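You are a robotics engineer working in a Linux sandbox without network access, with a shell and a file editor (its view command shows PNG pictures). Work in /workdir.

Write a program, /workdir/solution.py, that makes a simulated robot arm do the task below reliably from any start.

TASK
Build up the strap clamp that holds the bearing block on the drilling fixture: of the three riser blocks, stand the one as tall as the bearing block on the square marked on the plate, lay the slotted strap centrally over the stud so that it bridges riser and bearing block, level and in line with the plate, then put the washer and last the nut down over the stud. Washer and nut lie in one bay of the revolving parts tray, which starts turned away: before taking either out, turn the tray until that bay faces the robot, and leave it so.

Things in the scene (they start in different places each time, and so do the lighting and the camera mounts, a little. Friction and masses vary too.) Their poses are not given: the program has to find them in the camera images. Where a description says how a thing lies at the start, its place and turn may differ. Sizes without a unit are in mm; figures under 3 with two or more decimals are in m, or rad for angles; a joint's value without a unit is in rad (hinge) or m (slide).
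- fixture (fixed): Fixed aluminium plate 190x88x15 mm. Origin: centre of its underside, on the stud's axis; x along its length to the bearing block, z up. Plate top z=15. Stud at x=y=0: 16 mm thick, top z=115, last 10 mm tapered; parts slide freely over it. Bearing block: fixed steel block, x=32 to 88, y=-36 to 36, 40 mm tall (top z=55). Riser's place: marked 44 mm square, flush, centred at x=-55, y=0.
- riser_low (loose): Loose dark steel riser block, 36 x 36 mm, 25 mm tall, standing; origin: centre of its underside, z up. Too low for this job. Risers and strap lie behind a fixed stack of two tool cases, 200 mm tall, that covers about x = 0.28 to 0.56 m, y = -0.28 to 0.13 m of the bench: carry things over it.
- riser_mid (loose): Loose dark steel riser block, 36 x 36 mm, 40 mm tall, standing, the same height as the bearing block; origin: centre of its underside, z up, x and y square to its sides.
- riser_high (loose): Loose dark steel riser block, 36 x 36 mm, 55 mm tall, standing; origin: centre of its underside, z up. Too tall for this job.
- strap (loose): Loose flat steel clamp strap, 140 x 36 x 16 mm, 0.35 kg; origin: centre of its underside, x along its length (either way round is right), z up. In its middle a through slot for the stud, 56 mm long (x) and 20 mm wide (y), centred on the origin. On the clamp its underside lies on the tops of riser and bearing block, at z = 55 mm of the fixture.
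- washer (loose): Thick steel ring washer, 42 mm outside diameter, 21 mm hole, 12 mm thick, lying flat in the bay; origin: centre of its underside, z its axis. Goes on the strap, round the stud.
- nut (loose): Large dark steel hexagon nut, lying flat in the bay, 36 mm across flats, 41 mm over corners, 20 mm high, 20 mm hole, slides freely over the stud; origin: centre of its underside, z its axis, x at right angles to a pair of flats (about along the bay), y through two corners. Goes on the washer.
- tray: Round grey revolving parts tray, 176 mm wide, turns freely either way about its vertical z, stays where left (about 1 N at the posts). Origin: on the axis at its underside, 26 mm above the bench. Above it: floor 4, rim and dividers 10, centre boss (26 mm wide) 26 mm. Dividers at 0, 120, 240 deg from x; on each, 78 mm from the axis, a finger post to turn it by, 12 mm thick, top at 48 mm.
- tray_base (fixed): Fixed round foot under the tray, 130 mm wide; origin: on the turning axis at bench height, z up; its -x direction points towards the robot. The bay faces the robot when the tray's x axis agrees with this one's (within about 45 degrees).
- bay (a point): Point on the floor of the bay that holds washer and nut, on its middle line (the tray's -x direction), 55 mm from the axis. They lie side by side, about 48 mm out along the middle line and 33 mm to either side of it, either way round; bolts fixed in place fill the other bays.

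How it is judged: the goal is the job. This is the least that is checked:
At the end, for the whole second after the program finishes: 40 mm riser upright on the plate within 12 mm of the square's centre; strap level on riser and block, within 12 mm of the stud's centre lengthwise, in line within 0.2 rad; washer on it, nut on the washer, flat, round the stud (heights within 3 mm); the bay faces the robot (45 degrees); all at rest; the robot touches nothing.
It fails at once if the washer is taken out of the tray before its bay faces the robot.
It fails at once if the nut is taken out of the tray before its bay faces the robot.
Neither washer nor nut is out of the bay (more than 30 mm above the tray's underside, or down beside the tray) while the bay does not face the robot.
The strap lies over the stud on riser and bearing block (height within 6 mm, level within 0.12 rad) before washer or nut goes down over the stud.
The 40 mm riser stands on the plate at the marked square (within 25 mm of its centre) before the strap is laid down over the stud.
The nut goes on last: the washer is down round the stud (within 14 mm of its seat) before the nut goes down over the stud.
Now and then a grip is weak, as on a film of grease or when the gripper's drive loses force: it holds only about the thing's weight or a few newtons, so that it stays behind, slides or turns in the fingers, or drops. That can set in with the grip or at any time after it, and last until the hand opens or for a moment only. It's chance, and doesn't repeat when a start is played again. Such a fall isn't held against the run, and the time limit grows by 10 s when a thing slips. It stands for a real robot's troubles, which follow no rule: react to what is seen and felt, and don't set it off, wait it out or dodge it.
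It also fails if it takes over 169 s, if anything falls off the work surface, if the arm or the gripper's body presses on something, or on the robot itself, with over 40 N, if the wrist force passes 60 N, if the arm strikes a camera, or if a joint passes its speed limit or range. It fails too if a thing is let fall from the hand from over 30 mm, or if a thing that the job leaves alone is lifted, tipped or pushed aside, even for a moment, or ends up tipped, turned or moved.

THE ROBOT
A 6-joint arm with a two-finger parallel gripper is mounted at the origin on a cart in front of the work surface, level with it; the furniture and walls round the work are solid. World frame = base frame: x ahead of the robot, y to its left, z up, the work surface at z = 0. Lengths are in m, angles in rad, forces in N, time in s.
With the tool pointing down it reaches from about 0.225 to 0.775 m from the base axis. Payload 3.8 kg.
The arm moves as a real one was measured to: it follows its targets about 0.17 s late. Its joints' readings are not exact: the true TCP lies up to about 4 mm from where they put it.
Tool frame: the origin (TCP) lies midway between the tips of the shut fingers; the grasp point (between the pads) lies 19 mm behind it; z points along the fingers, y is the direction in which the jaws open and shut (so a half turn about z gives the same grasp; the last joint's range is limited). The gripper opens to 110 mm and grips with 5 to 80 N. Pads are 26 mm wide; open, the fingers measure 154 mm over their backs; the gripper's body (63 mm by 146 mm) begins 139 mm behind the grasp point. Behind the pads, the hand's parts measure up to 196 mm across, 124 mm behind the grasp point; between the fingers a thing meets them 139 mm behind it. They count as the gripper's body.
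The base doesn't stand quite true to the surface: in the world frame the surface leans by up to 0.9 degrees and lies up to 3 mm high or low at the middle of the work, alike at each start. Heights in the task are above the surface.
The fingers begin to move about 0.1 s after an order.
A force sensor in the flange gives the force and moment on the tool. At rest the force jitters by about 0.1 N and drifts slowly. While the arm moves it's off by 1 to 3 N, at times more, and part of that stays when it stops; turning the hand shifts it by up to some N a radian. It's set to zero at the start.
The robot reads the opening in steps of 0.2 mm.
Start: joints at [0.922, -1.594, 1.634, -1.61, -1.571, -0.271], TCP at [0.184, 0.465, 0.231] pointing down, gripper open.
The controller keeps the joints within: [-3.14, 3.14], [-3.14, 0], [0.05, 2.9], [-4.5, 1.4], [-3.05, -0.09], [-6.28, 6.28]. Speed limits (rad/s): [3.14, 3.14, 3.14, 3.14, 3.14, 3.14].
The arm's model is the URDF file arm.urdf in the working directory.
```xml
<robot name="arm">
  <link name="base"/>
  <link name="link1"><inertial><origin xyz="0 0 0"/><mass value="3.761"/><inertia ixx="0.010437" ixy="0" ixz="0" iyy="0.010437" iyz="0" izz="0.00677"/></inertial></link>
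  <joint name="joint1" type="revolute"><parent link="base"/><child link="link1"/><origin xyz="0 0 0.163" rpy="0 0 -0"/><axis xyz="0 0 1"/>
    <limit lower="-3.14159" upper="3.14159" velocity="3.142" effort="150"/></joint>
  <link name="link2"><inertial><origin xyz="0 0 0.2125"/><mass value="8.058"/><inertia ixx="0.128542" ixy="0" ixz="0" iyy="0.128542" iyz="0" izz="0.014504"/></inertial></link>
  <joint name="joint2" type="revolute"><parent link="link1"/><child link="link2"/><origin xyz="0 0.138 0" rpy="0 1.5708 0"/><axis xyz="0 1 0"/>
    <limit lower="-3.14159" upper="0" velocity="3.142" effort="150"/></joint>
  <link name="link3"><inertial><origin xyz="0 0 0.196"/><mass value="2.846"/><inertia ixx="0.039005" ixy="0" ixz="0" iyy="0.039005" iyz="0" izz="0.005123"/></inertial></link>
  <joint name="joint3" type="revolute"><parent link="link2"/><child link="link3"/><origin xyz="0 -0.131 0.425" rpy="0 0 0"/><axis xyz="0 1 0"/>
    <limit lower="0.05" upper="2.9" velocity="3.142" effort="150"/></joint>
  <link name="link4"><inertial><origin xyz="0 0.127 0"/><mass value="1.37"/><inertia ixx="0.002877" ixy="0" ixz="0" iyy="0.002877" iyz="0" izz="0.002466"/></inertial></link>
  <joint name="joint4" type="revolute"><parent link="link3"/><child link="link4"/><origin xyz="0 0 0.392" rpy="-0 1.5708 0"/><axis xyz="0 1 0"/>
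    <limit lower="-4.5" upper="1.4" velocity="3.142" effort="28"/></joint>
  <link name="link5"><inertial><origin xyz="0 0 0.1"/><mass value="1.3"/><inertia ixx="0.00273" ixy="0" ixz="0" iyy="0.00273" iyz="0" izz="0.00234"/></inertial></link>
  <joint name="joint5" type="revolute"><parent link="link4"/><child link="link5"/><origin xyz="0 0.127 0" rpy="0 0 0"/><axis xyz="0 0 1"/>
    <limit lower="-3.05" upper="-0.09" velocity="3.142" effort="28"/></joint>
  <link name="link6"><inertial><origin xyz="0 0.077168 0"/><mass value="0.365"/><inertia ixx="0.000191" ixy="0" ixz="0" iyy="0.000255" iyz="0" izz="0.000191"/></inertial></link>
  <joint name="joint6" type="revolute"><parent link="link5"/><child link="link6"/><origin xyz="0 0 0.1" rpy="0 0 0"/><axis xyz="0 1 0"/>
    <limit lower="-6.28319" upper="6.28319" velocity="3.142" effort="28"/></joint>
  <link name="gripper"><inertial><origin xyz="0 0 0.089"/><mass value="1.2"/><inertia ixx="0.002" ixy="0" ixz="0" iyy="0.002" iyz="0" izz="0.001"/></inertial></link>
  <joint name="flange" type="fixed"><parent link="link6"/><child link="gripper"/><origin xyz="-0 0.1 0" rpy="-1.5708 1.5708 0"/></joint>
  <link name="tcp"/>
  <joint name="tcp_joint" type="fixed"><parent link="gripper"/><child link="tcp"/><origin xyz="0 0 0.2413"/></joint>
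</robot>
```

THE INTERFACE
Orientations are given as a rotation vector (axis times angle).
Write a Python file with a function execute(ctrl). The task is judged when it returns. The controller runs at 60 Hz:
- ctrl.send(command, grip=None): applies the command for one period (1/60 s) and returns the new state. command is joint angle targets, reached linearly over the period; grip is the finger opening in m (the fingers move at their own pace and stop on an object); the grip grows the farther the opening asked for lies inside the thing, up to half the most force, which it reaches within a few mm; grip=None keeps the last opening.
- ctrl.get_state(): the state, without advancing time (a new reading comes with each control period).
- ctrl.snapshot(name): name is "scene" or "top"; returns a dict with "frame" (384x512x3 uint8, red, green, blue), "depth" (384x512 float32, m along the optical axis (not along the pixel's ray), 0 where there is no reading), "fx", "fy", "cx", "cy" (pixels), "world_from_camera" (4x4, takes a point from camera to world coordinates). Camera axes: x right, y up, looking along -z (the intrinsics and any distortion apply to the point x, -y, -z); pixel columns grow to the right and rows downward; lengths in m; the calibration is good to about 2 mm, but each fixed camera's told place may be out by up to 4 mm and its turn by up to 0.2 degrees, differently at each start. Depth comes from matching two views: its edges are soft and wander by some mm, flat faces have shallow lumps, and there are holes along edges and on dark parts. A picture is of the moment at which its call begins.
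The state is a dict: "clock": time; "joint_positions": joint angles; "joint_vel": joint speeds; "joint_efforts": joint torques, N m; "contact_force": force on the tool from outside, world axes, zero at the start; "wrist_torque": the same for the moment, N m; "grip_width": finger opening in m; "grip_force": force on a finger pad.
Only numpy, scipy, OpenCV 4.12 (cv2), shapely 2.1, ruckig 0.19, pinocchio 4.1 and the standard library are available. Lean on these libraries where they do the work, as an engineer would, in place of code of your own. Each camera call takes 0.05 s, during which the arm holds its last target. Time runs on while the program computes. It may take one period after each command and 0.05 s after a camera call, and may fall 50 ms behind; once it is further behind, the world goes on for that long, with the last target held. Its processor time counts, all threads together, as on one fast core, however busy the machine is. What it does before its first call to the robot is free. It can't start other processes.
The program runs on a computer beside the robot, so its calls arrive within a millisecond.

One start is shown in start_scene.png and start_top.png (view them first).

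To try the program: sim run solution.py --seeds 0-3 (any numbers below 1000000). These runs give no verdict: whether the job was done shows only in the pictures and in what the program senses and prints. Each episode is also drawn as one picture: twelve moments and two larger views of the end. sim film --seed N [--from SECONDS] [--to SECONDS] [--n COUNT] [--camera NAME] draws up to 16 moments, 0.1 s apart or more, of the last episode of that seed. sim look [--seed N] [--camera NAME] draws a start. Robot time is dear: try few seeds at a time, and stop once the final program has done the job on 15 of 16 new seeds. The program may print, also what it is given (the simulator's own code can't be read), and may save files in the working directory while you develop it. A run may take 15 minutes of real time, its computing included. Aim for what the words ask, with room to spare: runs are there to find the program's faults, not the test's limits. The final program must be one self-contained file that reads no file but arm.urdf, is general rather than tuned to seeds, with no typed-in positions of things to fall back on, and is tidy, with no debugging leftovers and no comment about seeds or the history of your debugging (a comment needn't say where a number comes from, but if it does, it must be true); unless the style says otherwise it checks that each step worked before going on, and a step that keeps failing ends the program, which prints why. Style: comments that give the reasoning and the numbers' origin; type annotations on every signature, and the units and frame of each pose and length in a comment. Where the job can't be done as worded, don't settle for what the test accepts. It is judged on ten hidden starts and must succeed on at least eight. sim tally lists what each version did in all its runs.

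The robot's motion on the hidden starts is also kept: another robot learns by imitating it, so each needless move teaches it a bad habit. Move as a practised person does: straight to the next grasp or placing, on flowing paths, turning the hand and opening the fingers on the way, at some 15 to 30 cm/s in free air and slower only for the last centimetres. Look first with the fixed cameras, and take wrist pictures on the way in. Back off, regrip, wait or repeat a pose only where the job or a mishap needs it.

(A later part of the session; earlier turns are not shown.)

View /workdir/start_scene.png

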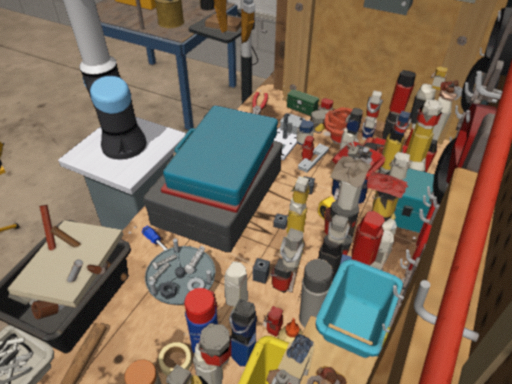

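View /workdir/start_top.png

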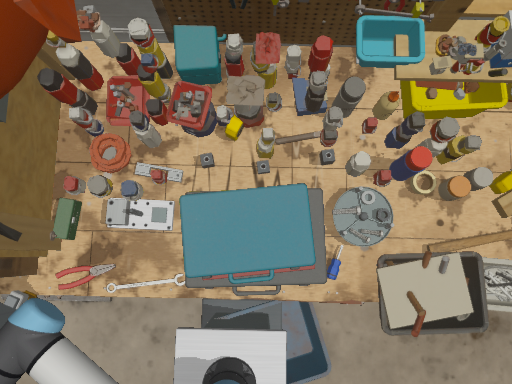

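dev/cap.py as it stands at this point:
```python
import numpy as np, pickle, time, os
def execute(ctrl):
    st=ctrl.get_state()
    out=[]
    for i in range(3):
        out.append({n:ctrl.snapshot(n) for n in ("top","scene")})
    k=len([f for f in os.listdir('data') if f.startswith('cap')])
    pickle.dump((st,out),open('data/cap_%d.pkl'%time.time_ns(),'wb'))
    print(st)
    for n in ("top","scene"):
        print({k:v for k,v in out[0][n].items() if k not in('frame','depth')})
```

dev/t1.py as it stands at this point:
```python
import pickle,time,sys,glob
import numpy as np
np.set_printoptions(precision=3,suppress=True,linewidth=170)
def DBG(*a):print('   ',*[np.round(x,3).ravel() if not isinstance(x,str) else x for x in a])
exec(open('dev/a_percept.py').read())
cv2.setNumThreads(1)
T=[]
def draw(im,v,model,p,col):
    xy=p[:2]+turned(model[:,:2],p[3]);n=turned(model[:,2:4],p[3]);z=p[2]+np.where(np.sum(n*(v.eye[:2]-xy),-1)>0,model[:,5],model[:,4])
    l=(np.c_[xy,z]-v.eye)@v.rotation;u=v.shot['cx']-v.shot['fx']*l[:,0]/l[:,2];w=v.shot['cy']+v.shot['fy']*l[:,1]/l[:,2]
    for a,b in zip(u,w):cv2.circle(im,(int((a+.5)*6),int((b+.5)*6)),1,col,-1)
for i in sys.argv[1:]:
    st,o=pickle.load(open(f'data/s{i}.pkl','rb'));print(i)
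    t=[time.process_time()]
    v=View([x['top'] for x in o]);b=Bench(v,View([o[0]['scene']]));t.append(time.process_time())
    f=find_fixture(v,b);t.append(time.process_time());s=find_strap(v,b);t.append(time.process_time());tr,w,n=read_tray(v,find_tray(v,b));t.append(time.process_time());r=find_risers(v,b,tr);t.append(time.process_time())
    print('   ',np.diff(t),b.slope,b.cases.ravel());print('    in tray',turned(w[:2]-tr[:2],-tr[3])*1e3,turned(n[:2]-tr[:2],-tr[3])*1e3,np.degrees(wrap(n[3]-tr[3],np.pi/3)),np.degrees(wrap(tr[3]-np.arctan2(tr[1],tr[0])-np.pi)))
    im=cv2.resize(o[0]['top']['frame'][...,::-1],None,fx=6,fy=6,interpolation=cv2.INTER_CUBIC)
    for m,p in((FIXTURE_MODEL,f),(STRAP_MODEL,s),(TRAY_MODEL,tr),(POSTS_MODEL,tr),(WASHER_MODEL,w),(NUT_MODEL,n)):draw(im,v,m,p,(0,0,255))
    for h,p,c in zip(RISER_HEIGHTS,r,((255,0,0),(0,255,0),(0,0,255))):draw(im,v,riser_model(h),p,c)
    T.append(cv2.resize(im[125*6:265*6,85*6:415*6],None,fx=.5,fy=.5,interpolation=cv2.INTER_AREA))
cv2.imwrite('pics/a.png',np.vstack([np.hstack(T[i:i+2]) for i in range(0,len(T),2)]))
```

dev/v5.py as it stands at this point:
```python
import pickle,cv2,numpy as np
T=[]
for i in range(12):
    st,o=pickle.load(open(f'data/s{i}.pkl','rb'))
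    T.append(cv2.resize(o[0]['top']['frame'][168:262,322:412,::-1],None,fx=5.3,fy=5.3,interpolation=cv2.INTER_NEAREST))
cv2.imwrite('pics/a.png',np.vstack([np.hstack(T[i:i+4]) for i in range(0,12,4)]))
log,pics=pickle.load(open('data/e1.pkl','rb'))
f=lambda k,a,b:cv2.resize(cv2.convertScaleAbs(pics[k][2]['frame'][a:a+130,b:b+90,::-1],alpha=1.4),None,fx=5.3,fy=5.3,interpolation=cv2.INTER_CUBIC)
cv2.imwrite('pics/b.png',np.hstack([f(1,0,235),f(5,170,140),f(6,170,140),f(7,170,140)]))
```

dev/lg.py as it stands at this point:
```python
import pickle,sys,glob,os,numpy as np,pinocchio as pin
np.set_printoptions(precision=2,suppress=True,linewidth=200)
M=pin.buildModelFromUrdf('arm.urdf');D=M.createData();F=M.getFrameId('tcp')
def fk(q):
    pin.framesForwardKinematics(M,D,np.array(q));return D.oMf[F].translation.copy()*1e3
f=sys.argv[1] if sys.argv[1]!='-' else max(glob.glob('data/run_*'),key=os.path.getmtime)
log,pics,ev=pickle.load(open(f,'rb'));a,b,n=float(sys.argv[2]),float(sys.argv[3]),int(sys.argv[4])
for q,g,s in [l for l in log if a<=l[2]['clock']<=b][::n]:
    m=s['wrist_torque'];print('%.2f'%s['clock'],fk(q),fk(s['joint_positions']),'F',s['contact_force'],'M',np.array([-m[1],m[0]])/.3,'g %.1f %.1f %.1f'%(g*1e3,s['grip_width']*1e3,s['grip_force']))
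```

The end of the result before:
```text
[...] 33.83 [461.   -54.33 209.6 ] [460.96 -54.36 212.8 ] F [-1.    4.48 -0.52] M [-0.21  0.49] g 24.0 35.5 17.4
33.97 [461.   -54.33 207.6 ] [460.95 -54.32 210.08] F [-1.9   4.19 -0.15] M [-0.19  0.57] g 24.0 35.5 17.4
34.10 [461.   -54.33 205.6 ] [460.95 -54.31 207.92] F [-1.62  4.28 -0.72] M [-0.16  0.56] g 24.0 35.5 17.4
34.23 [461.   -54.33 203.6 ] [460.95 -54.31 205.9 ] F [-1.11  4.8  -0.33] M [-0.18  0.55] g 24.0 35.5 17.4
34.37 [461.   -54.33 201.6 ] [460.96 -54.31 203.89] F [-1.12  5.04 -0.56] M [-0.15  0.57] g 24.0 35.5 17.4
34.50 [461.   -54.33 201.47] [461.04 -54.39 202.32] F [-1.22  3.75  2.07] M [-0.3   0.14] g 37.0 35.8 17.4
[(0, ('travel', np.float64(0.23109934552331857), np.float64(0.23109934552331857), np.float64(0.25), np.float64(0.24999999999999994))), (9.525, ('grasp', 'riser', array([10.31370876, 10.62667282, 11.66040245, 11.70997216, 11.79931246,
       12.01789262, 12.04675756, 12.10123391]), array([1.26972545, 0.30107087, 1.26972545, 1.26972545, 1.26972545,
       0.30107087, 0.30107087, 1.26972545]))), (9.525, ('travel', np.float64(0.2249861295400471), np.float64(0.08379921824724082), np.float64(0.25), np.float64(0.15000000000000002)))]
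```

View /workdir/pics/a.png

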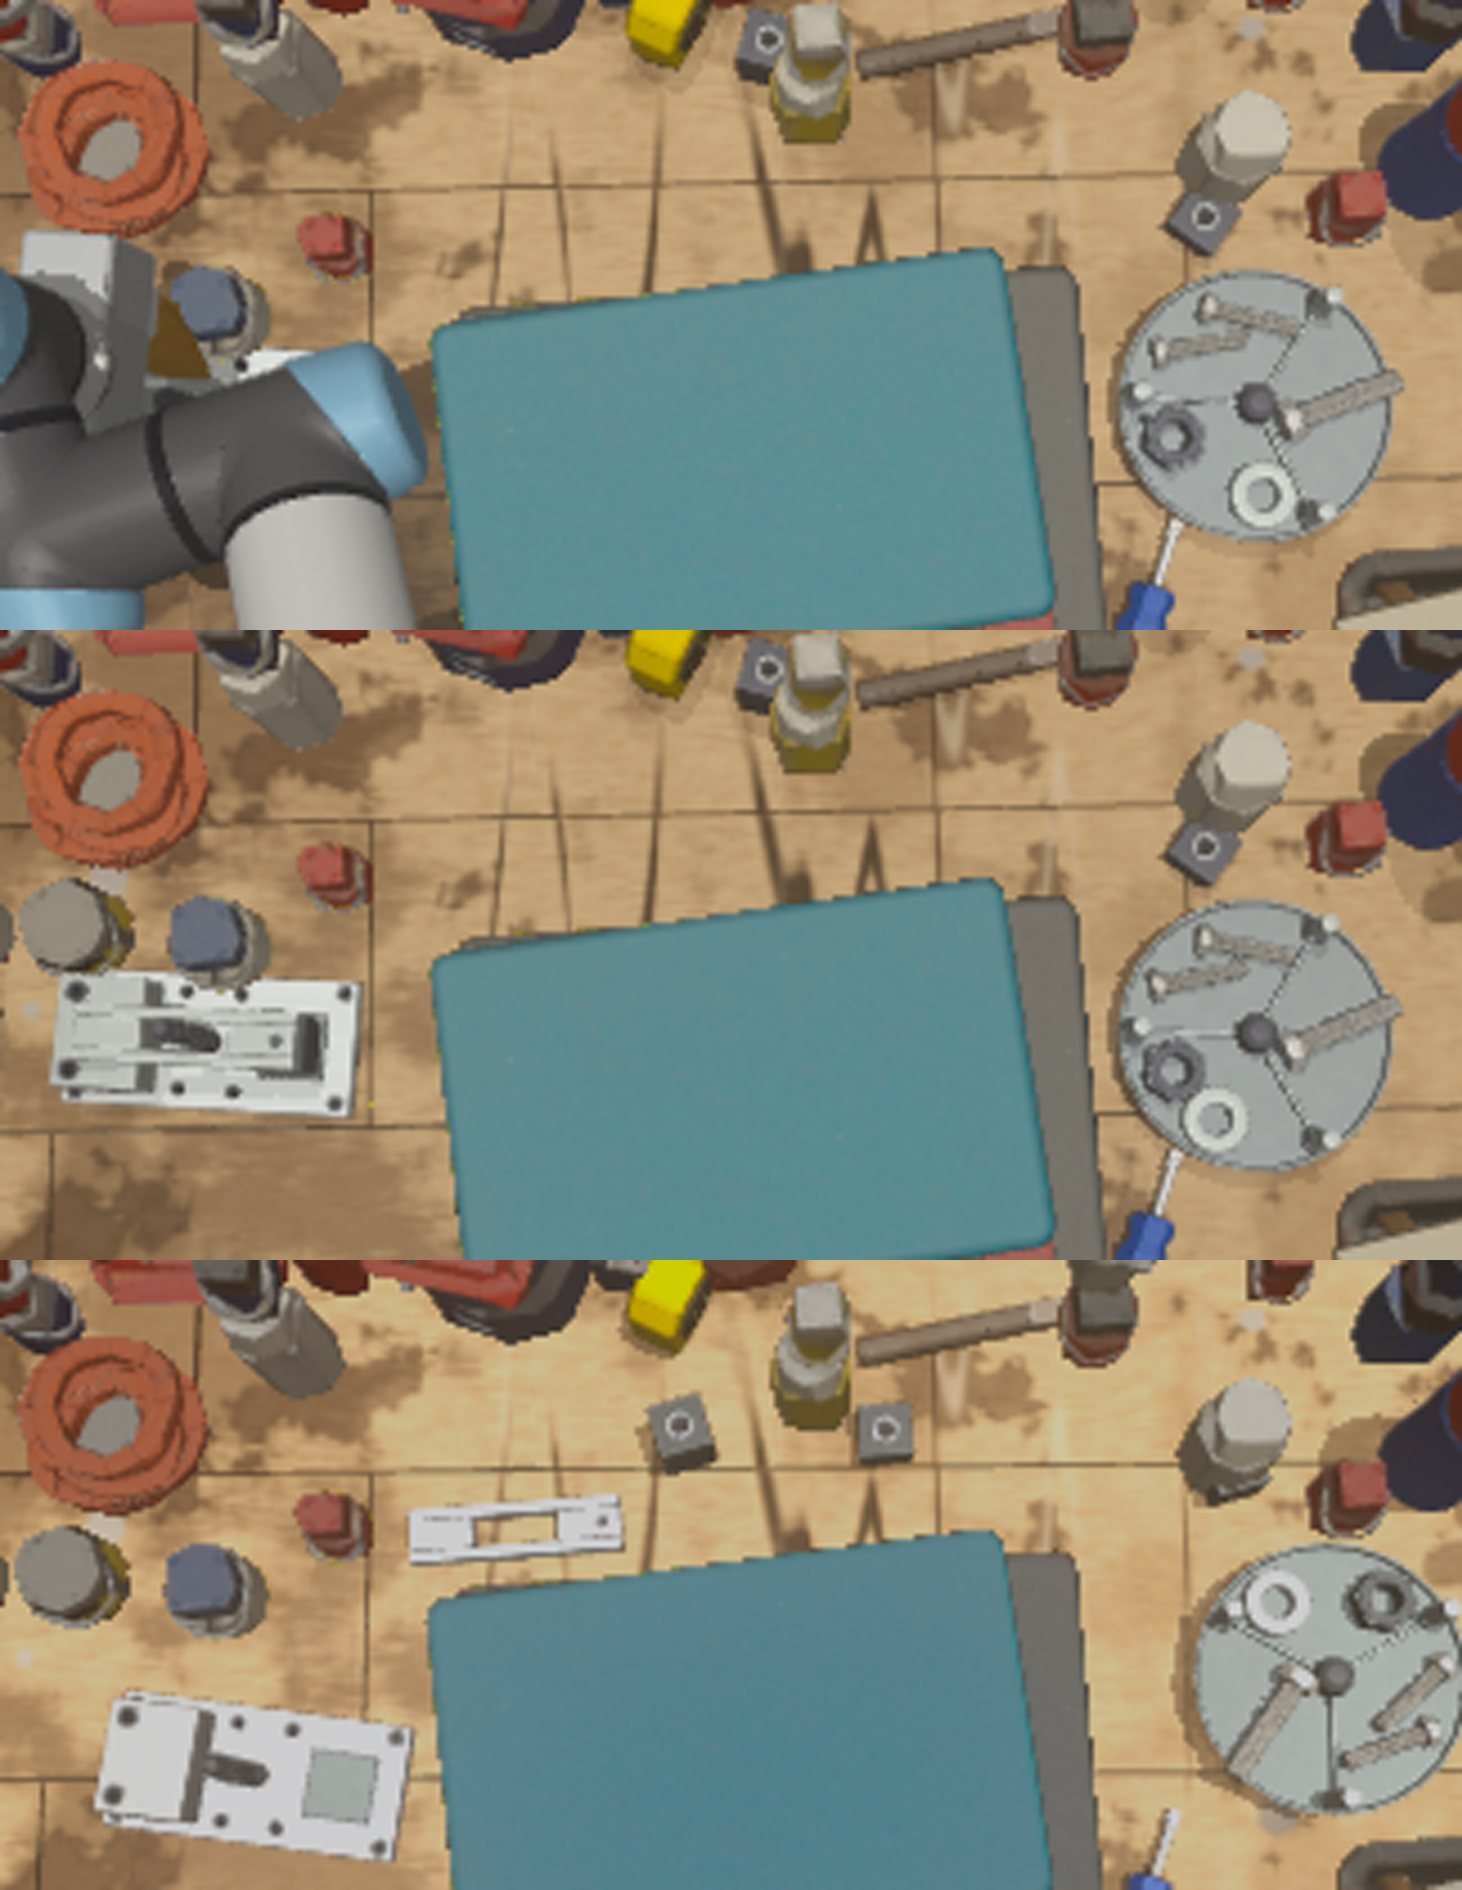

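```bash
cd /workdir; cat > dev/cap.py <<'E'
import numpy as np, pickle, time
def execute(ctrl):
    st=ctrl.get_state()
    out=[{'top':ctrl.snapshot('top')} for i in range(6)];out[0]['scene']=ctrl.snapshot('scene')
    n='data/cap_%d.pkl'%time.time_ns();pickle.dump((st,out),open(n,'wb'));print(n)
E
sim run dev/cap.py --seeds 12-59 | awk '/^seed/{s=$2;sub(":","",s)} /data\/cap/{print "mv",$1,"data/s" s ".pkl"}' | sh
cat > dev/t3.py <<'E'
import pickle,time,sys,glob
import numpy as np
np.set_printoptions(precision=2,suppress=True,linewidth=170)
E={}
def DBG(n,*a):E[n]=a
exec(open('dev/a_percept.py').read())
for i in range(0,60):
    st,o=pickle.load(open(f'data/s{i}.pkl','rb'));E.clear()
    try:
        v=View([x['top'] for x in o]);b=Bench(v,View([o[0]['scene']]))
        f=find_fixture(v,b);s=find_strap(v,b);tr,w,n=read_tray(v,find_tray(v,b));r=find_risers(v,b,tr)
        print(i,'F',f[[0,1,3]],'%.2f'%E['fixture'][1],'S',s[[0,1,3]],'%.2f'%E['strap'][1],'T',tr[:2],'%.2f'%E['tray'][1],np.sort(E['opts'][0])[-2:],'R',E['risers'][0][:8],np.array([x[:2] for x in r]).ravel())
    except Failure as e:print(i,e,E)
E
python dev/t3.py
cat > dev/t4.py <<'E'
import pickle,time,sys,glob,os
import numpy as np
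def DBG(*a):pass
exec(open('dev/a_percept.py').read())
T=[]
for f in sorted(glob.glob('data/run_*'),key=os.path.getmtime):
    log,pics,ev=pickle.load(open(f,'rb'))
    b=[e for e in ev if e[1][0].startswith('bay') and e[0]>5];pl=[e for e in ev if e[1][:2]==('place','nut')]
    if not b or not pl:continue
    v=View([[p for p in pics if abs(p[0]-b[0][0])<.2][0][2]]);tr,w,p=read_tray(v,b[0][1][1][0])
    a,c=np.meshgrid(np.arange(-32,32,.2)*MM,np.arange(32,-32,-.2)*MM)
    xy=p[:2]+np.dstack([c,-a]);im=v.sample(v.colour,np.dstack([xy,0*a+p[2]+.02]))[...,::-1]*1.3
    im=np.clip(im,0,255).astype('u1').copy();cv2.circle(im,(160,160),50,(0,0,255))
    cv2.polylines(im,[np.array([[160-q[1]*5,160-q[0]*5] for q in 20.8*unit(np.radians(np.arange(30,390,60))+p[3])]).astype('i4')],True,(0,0,255))
    cv2.putText(im,str(np.round(pl[0][1][3][:2],1))+' %.0f'%np.degrees(wrap(p[3]-tr[3],np.pi/3)),(0,20),0,.6,(255,0,0),2);T.append(im)
T+=[0*T[0]]*(-len(T)%6)
cv2.imwrite('pics/a.png',np.vstack([np.hstack(T[i:i+6]) for i in range(0,len(T),6)]))
E
python dev/t4.py
```

View /workdir/pics/a.png

```text
0 F [0.44 0.27 1.43] 0.78 S [0.61 0.13 1.52] 0.78 T [ 0.49 -0.38] 0.72 [0.22 0.89] R [ 0.71 51.59  0.67 36.91  0.64 23.8   0.35 18.35] [ 0.6  -0.05  0.64 -0.14  0.68  0.09]
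1 F [0.5  0.27 1.7 ] 0.67 S [0.62 0.13 1.44] 0.62 T [ 0.48 -0.42] 0.69 [0.31 0.9 ] R [ 0.63 54.44  0.63 41.59  0.61 24.14  0.22 16.56] [ 0.59 -0.3   0.69  0.1   0.65 -0.21]
2 F [0.46 0.29 1.6 ] 0.78 S [0.62 0.1  1.29] 0.68 T [ 0.5  -0.38] 0.74 [0.29 0.85] R [ 0.69 38.04  0.69 57.78  0.64 24.69  0.23 16.77] [ 0.61 -0.05  0.64 -0.17  0.62 -0.3 ]
3 F [0.42 0.32 1.45] 0.76 S [0.61 0.14 1.37] 0.75 T [ 0.51 -0.41] 0.71 [0.27 0.81] R [ 0.72 34.76  0.65 52.63  0.59 23.91  0.31 17.12] [ 0.61 -0.25  0.68  0.09  0.65 -0.16]
4 F [0.42 0.31 1.44] 0.75 S [0.56 0.22 1.88] 0.62 T [ 0.49 -0.37] 0.73 [0.32 0.92] R [ 0.7  33.61  0.67 51.31  0.59 22.79  0.31 11.59] [ 0.62 -0.28  0.62 -0.05  0.6  -0.15]
5 F [0.55 0.33 1.5 ] 0.60 S [0.68 0.18 1.81] 0.78 T [ 0.49 -0.37] 0.70 [0.33 1.09] R [ 0.72 55.48  0.72 40.53  0.61 24.88  0.29 12.48] [ 0.66 -0.24  0.61 -0.13  0.63  0.1 ]
6 F [0.53 0.31 1.53] 0.48 S [0.67 0.17 1.4 ] 0.78 T [ 0.54 -0.37] 0.62 [0.25 0.77] R [ 0.68 41.    0.66 57.25  0.61 26.    0.29 11.78] [ 0.62 -0.12  0.63  0.01  0.6  -0.23]
7 F [0.45 0.3  1.49] 0.78 S [0.68 0.2  1.52] 0.69 T [ 0.48 -0.45] 0.75 [0.33 0.94] R [ 0.69 39.3   0.63 53.39  0.63 23.49  0.31 19.09] [ 0.62 -0.02  0.63 -0.13  0.62 -0.32]
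8 F [0.41 0.34 1.66] 0.77 S [0.63 0.14 1.75] 0.79 T [ 0.5  -0.38] 0.70 [0.26 1.14] R [ 0.74 51.21  0.7  37.92  0.65 24.69  0.24 14.81] [ 0.63 -0.06  0.62  0.02  0.61 -0.15]
9 F [0.51 0.3  1.66] 0.66 S [0.61 0.23 1.45] 0.67 T [ 0.53 -0.36] 0.69 [0.33 1.01] R [ 0.73 46.68  0.66 40.21  0.6  24.92  0.22 13.38] [ 0.64 -0.23  0.64 -0.09  0.66  0.03]
10 F [0.45 0.3  1.46] 0.76 S [0.62 0.2  1.58] 0.57 T [ 0.47 -0.37] 0.70 [0.29 0.82] R [ 0.64 51.64  0.63 38.97  0.52 24.92  0.29 16.07] [ 0.64 -0.07  0.65  0.01  0.62 -0.3 ]
11 F [0.42 0.27 1.43] 0.76 S [0.64 0.15 1.63] 0.81 T [ 0.49 -0.4 ] 0.72 [0.3  0.82] R [ 0.7  39.7   0.67 56.89  0.65 24.    0.33 17.87] [ 0.63  0.02  0.63 -0.29  0.63 -0.09]
12 F [0.45 0.33 1.47] 0.77 S [0.65 0.22 1.98] 0.82 T [ 0.48 -0.39] 0.73 [0.28 0.99] R [ 0.73 40.05  0.63 54.9   0.3  16.63  0.19 15.89] [ 0.67  0.16  0.67  0.07  0.68 -0.04]
13 F [0.48 0.31 1.5 ] 0.75 S [0.68 0.12 1.59] 0.75 T [ 0.47 -0.37] 0.72 [0.24 0.92] R [ 0.69 41.26  0.54 27.91  0.31 16.84  0.17 13.19] [ 0.6  -0.34  0.61 -0.13  0.67  0.06]
14 F [0.42 0.32 1.68] 0.75 S [0.66 0.18 1.77] 0.66 T [ 0.48 -0.44] 0.73 [0.32 0.95] R [ 0.73 41.59  0.7  54.98  0.63 26.46  0.27 14.63] [ 0.59 -0.05  0.61  0.02  0.61 -0.17]
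15 F [0.42 0.28 1.44] 0.72 S [0.59 0.11 1.64] 0.71 T [ 0.48 -0.41] 0.67 [0.3  0.84] R [ 0.61 54.1   0.57 24.11  0.22 84.19  0.2  15.15] [ 0.65 -0.13  0.55  0.32  0.64  0.  ]
16 F [0.47 0.26 1.53] 0.76 S [0.61 0.21 2.17] 0.59 T [ 0.5  -0.39] 0.71 [0.33 0.92] R [ 0.74 37.68  0.69 54.61  0.58 25.4   0.31 13.94] [ 0.64 -0.3   0.65  0.09  0.64 -0.19]
17 F [0.51 0.3  1.53] 0.57 S [0.64 0.18 1.46] 0.75 T [ 0.53 -0.38] 0.62 [0.29 0.81] R [ 0.68 36.62  0.65 53.86  0.61 24.8   0.2  18.5 ] [ 0.62  0.03  0.6  -0.21  0.63 -0.12]
18 F [0.46 0.32 1.44] 0.77 S [0.62 0.13 1.25] 0.65 T [ 0.5  -0.41] 0.66 [0.24 0.91] R [ 0.67 40.04  0.64 23.01  0.31 15.01  0.22 11.76] [ 0.6  -0.03  0.64 -0.19  0.6   0.07]
19 F [0.43 0.34 1.44] 0.77 S [0.64 0.07 1.29] 0.65 T [ 0.48 -0.37] 0.73 [0.28 0.97] R [ 0.73 56.8   0.58 23.63  0.3  18.18  0.24 82.6 ] [ 0.6  -0.3   0.62  0.01  0.65 -0.25]
20 F [0.51 0.31 1.58] 0.58 S [0.65 0.19 1.68] 0.78 T [ 0.49 -0.45] 0.61 [0.32 0.68] R [ 0.7  38.2   0.63 54.85  0.61 27.31  0.28 16.56] [ 0.63 -0.09  0.63  0.04  0.64 -0.3 ]
21 F [0.46 0.29 1.45] 0.74 S [0.62 0.23 1.61] 0.61 T [ 0.47 -0.37] 0.76 [0.32 0.9 ] R [ 0.63 42.32  0.59 55.22  0.48 24.48  0.24 14.46] [ 0.7   0.08  0.63 -0.04  0.61 -0.3 ]
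22 F [0.46 0.28 1.62] 0.72 S [0.61 0.19 1.55] 0.69 T [ 0.52 -0.4 ] 0.70 [0.28 1.01] R [ 0.73 55.07  0.72 39.82  0.63 24.54  0.23 14.06] [ 0.6  -0.08  0.65 -0.3   0.65  0.06]
23 F [0.52 0.31 1.46] 0.58 S [0.64 0.21 1.16] 0.79 T [ 0.5  -0.41] 0.67 [0.36 0.71] R [ 0.7  56.25  0.53 24.17  0.51 44.26  0.32 16.45] [ 0.7   0.14  0.63 -0.33  0.61 -0.11]
24 F [0.44 0.34 1.58] 0.73 S [0.41 0.36 1.56] 0.33 T [ 0.52 -0.37] 0.68 [0.3  0.97] R [ 0.72 40.86  0.7  52.32  0.69 25.97  0.27 28.05] [ 0.6  -0.13  0.62 -0.23  0.63  0.14]
25 F [0.42 0.33 1.53] 0.73 S [0.69 0.1  1.16] 0.68 T [ 0.47 -0.42] 0.64 [0.27 0.63] R [ 0.57 47.41  0.56 22.14  0.28 13.65  0.25 49.93] [ 0.65 -0.25  0.66  0.05  0.64 -0.15]
26 F [0.54 0.28 1.63] 0.66 S [0.68 0.13 1.95] 0.72 T [ 0.48 -0.44] 0.70 [0.27 0.96] R [ 0.7  40.81  0.64 53.23  0.61 20.26  0.21 18.14] [ 0.6   0.08  0.61 -0.17  0.62 -0.1 ]
27 F [0.41 0.33 1.53] 0.77 S [0.54 0.26 1.76] 0.62 T [ 0.5  -0.37] 0.74 [0.38 0.88] R [ 0.7  52.04  0.63 39.48  0.62 20.63  0.26 12.95] [ 0.64 -0.19  0.7   0.13  0.64 -0.04]
28 F [0.49 0.27 1.43] 0.74 S [0.61 0.16 1.26] 0.79 T [ 0.5  -0.37] 0.74 [0.31 1.06] R [ 0.72 53.08  0.72 41.72  0.67 24.69  0.35 17.17] [ 0.62 -0.01  0.63 -0.12  0.61 -0.25]
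29 F [0.47 0.27 1.5 ] 0.80 S [0.66 0.17 1.57] 0.77 T [ 0.48 -0.43] 0.67 [0.25 1.03] R [ 0.73 38.06  0.67 53.97  0.62 23.84  0.25 13.77] [ 0.64  0.04  0.56 -0.31  0.65 -0.19]
30 F [0.53 0.26 1.6 ] 0.73 S [0.64 0.08 1.25] 0.74 T [ 0.48 -0.41] 0.70 [0.35 0.95] R [ 0.71 38.66  0.68 61.75  0.56 23.67  0.29 14.2 ] [ 0.63 -0.31  0.6  -0.23  0.61 -0.05]
31 F [0.43 0.27 1.56] 0.76 S [0.46 0.23 1.56] 0.36 T [ 0.54 -0.37] 0.65 [0.41 0.86] R [ 0.68 24.16  0.67 40.04  0.65 53.56  0.22 13.36] [ 0.61  0.03  0.66 -0.05  0.64 -0.21]
32 F [0.44 0.33 1.52] 0.72 S [0.62 0.21 1.52] 0.69 T [ 0.49 -0.41] 0.73 [0.28 0.96] R [ 0.7  41.98  0.7  56.55  0.57 22.45  0.33 16.76] [ 0.66 -0.19  0.6   0.04  0.62 -0.11]
33 F [0.44 0.29 1.5 ] 0.74 S [0.6  0.1  1.55] 0.72 T [ 0.48 -0.43] 0.73 [0.41 0.76] R [ 0.69 52.51  0.65 35.82  0.23 17.45  0.21 11.16] [ 0.6   0.04  0.65 -0.25  0.54 -0.3 ]
34 F [0.43 0.27 1.62] 0.74 S [0.68 0.17 1.52] 0.71 T [ 0.5  -0.39] 0.66 [0.36 0.79] R [ 0.64 39.41  0.61 52.3   0.56 25.04  0.17 84.2 ] [ 0.66 -0.04  0.61 -0.22  0.6   0.08]
35 F [0.45 0.28 1.71] 0.74 S [0.62 0.08 1.56] 0.68 T [ 0.47 -0.42] 0.70 [0.19 0.79] R [ 0.58 37.09  0.52 23.36  0.43 53.76  0.28 16.69] [ 0.65 -0.16  0.68 -0.23  0.7   0.12]
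36 F [0.47 0.26 1.54] 0.73 S [0.65 0.16 1.85] 0.74 T [ 0.47 -0.4 ] 0.71 [0.26 0.9 ] R [ 0.66 41.71  0.64 53.5   0.6  22.86  0.21 13.91] [ 0.65 -0.02  0.64 -0.19  0.61 -0.1 ]
37 F [0.55 0.26 1.64] 0.63 S [0.63 0.06 1.56] 0.69 T [ 0.5  -0.39] 0.72 [0.27 1.  ] R [ 0.63 39.45  0.61 53.66  0.24 16.96  0.22 16.32] [ 0.63  0.11  0.62 -0.31  0.7   0.09]
38 F [0.54 0.28 1.61] 0.66 S [0.65 0.09 1.35] 0.68 T [ 0.51 -0.37] 0.73 [0.23 0.87] R [ 0.68 38.95  0.66 54.51  0.56 25.74  0.21 12.64] [ 0.64 -0.31  0.6  -0.07  0.63 -0.2 ]
39 F [0.47 0.32 1.51] 0.75 S [0.6  0.21 1.8 ] 0.60 T [ 0.51 -0.39] 0.73 [0.24 0.98] R [ 0.72 55.29  0.69 39.09  0.22 16.86  0.2  20.55] [ 0.62  0.17  0.6   0.06  0.63 -0.12]
40 F [0.48 0.29 1.44] 0.70 S [0.67 0.19 1.22] 0.62 T [ 0.51 -0.4 ] 0.68 [0.24 0.89] R [ 0.65 36.86  0.63 22.19  0.59 53.5   0.29 14.59] [ 0.61 -0.11  0.61 -0.28  0.67 -0.05]
41 F [0.45 0.31 1.67] 0.80 S [0.58 0.21 2.02] 0.68 T [ 0.48 -0.41] 0.68 [0.25 0.85] R [ 0.67 41.32  0.57 55.43  0.34 14.65  0.21 85.4 ] [ 0.61  0.16  0.6  -0.14  0.67 -0.25]
42 F [0.44 0.28 1.63] 0.72 S [0.65 0.11 1.87] 0.72 T [ 0.5  -0.42] 0.67 [0.31 0.87] R [ 0.63 55.66  0.61 39.14  0.61 23.49  0.28 17.78] [ 0.61 -0.15  0.66 -0.24  0.65 -0.04]
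43 F [0.43 0.31 1.68] 0.76 S [0.59 0.22 1.93] 0.48 T [ 0.5  -0.39] 0.73 [0.36 0.93] R [ 0.74 56.16  0.53 24.77  0.22 11.21  0.17 62.9 ] [ 0.64 -0.31  0.61  0.17  0.65  0.04]
44 F [0.49 0.32 1.71] 0.67 S [0.66 0.11 1.07] 0.73 T [ 0.48 -0.45] 0.72 [0.35 0.68] R [ 0.73 43.3   0.73 55.04  0.3  16.62  0.17 19.55] [ 0.63  0.05  0.62 -0.17  0.57 -0.33]
45 F [0.46 0.26 1.66] 0.79 S [0.59 0.23 1.44] 0.61 T [ 0.51 -0.37] 0.69 [0.32 0.64] R [ 0.69 39.24  0.65 53.62  0.56 21.82  0.31 16.88] [ 0.65 -0.27  0.64  0.11  0.61 -0.04]
46 F [0.53 0.32 1.61] 0.54 S [0.64 0.15 1.3 ] 0.74 T [ 0.5  -0.39] 0.67 [0.33 0.76] R [ 0.72 38.16  0.6  53.13  0.58 24.33  0.2  15.7 ] [ 0.65 -0.14  0.65 -0.04  0.7   0.08]
47 F [0.51 0.3  1.45] 0.68 S [0.61 0.15 1.67] 0.80 T [ 0.51 -0.4 ] 0.72 [0.27 1.  ] R [ 0.77 41.1   0.67 55.16  0.36 13.24  0.19 19.  ] [ 0.61  0.09  0.6  -0.    0.67 -0.04]
48 F [0.49 0.27 1.63] 0.76 S [0.59 0.13 1.59] 0.82 T [ 0.51 -0.39] 0.69 [0.31 0.88] R [ 0.72 53.3   0.69 40.14  0.64 23.11  0.33 20.13] [ 0.61 -0.13  0.63 -0.26  0.67  0.12]
49 F [0.52 0.28 1.6 ] 0.71 S [0.69 0.13 1.49] 0.70 T [ 0.47 -0.43] 0.73 [0.21 0.99] R [ 0.69 55.58  0.65 38.68  0.6  28.96  0.27 18.62] [ 0.61 -0.27  0.61 -0.2   0.63  0.01]
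50 F [0.5  0.27 1.71] 0.75 S [0.67 0.23 1.51] 0.70 T [ 0.47 -0.38] 0.74 [0.37 0.92] R [ 0.69 37.99  0.65 27.07  0.55 64.44  0.21 13.81] [ 0.64  0.1   0.61 -0.16  0.61 -0.33]
51 F [0.46 0.3  1.49] 0.77 S [0.64 0.18 1.37] 0.76 T [ 0.47 -0.37] 0.73 [0.25 0.93] R [ 0.76 52.31  0.72 39.04  0.63 24.82  0.21 13.82] [ 0.64  0.01  0.63 -0.18  0.63 -0.27]
52 F [0.46 0.27 1.42] 0.78 S [0.6  0.19 1.43] 0.66 T [ 0.49 -0.39] 0.67 [0.28 0.85] R [ 0.73 43.34  0.69 58.17  0.63 26.5   0.29 12.15] [ 0.62 -0.23  0.63  0.05  0.62 -0.11]
53 F [0.43 0.29 1.7 ] 0.79 S [0.63 0.13 1.45] 0.77 T [ 0.49 -0.39] 0.73 [0.29 0.98] R [ 0.69 40.23  0.6  55.11  0.21 10.77  0.2  12.97] [ 0.31  0.38  0.65 -0.22  0.7   0.11]
54 F [0.45 0.26 1.6 ] 0.77 S [0.6  0.03 1.65] 0.74 T [ 0.51 -0.4 ] 0.67 [0.23 0.81] R [ 0.58 25.74  0.58 56.37  0.29 14.39  0.22 11.91] [ 0.62 -0.25  0.6  -0.03  0.65 -0.16]
55 F [0.51 0.29 1.48] 0.67 S [0.65 0.21 1.62] 0.83 T [ 0.47 -0.39] 0.72 [0.29 0.9 ] R [ 0.66 37.17  0.59 54.46  0.57 30.18  0.36 14.21] [ 0.69  0.1   0.64 -0.06  0.6  -0.32]
56 F [0.54 0.27 1.64] 0.68 S [0.65 0.16 1.59] 0.76 T [ 0.5  -0.43] 0.66 [0.29 0.78] R [ 0.72 52.85  0.66 38.78  0.62 22.55  0.21 12.46] [ 0.61 -0.19  0.67  0.    0.63 -0.28]
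57 F [0.48 0.29 1.52] 0.76 S [0.63 0.17 1.48] 0.74 T [ 0.5  -0.42] 0.70 [0.23 1.01] R [ 0.74 55.59  0.74 38.69  0.63 23.71  0.21 17.  ] [ 0.59 -0.3   0.62 -0.21  0.61  0.03]
58 F [0.43 0.28 1.49] 0.74 S [0.69 0.19 1.91] 0.65 T [ 0.49 -0.43] 0.67 [0.3  0.81] R [ 0.63 53.8   0.62 42.63  0.3  19.01  0.23 80.3 ] [ 0.71  0.13  0.64  0.13  0.61 -0.29]
59 F [0.53 0.31 1.53] 0.55 S [0.63 0.16 1.55] 0.75 T [ 0.49 -0.4 ] 0.70 [0.31 0.91] R [ 0.72 38.8   0.7  52.24  0.63 25.97  0.2  17.77] [ 0.61 -0.13  0.62 -0.24  0.6  -0.05]
```

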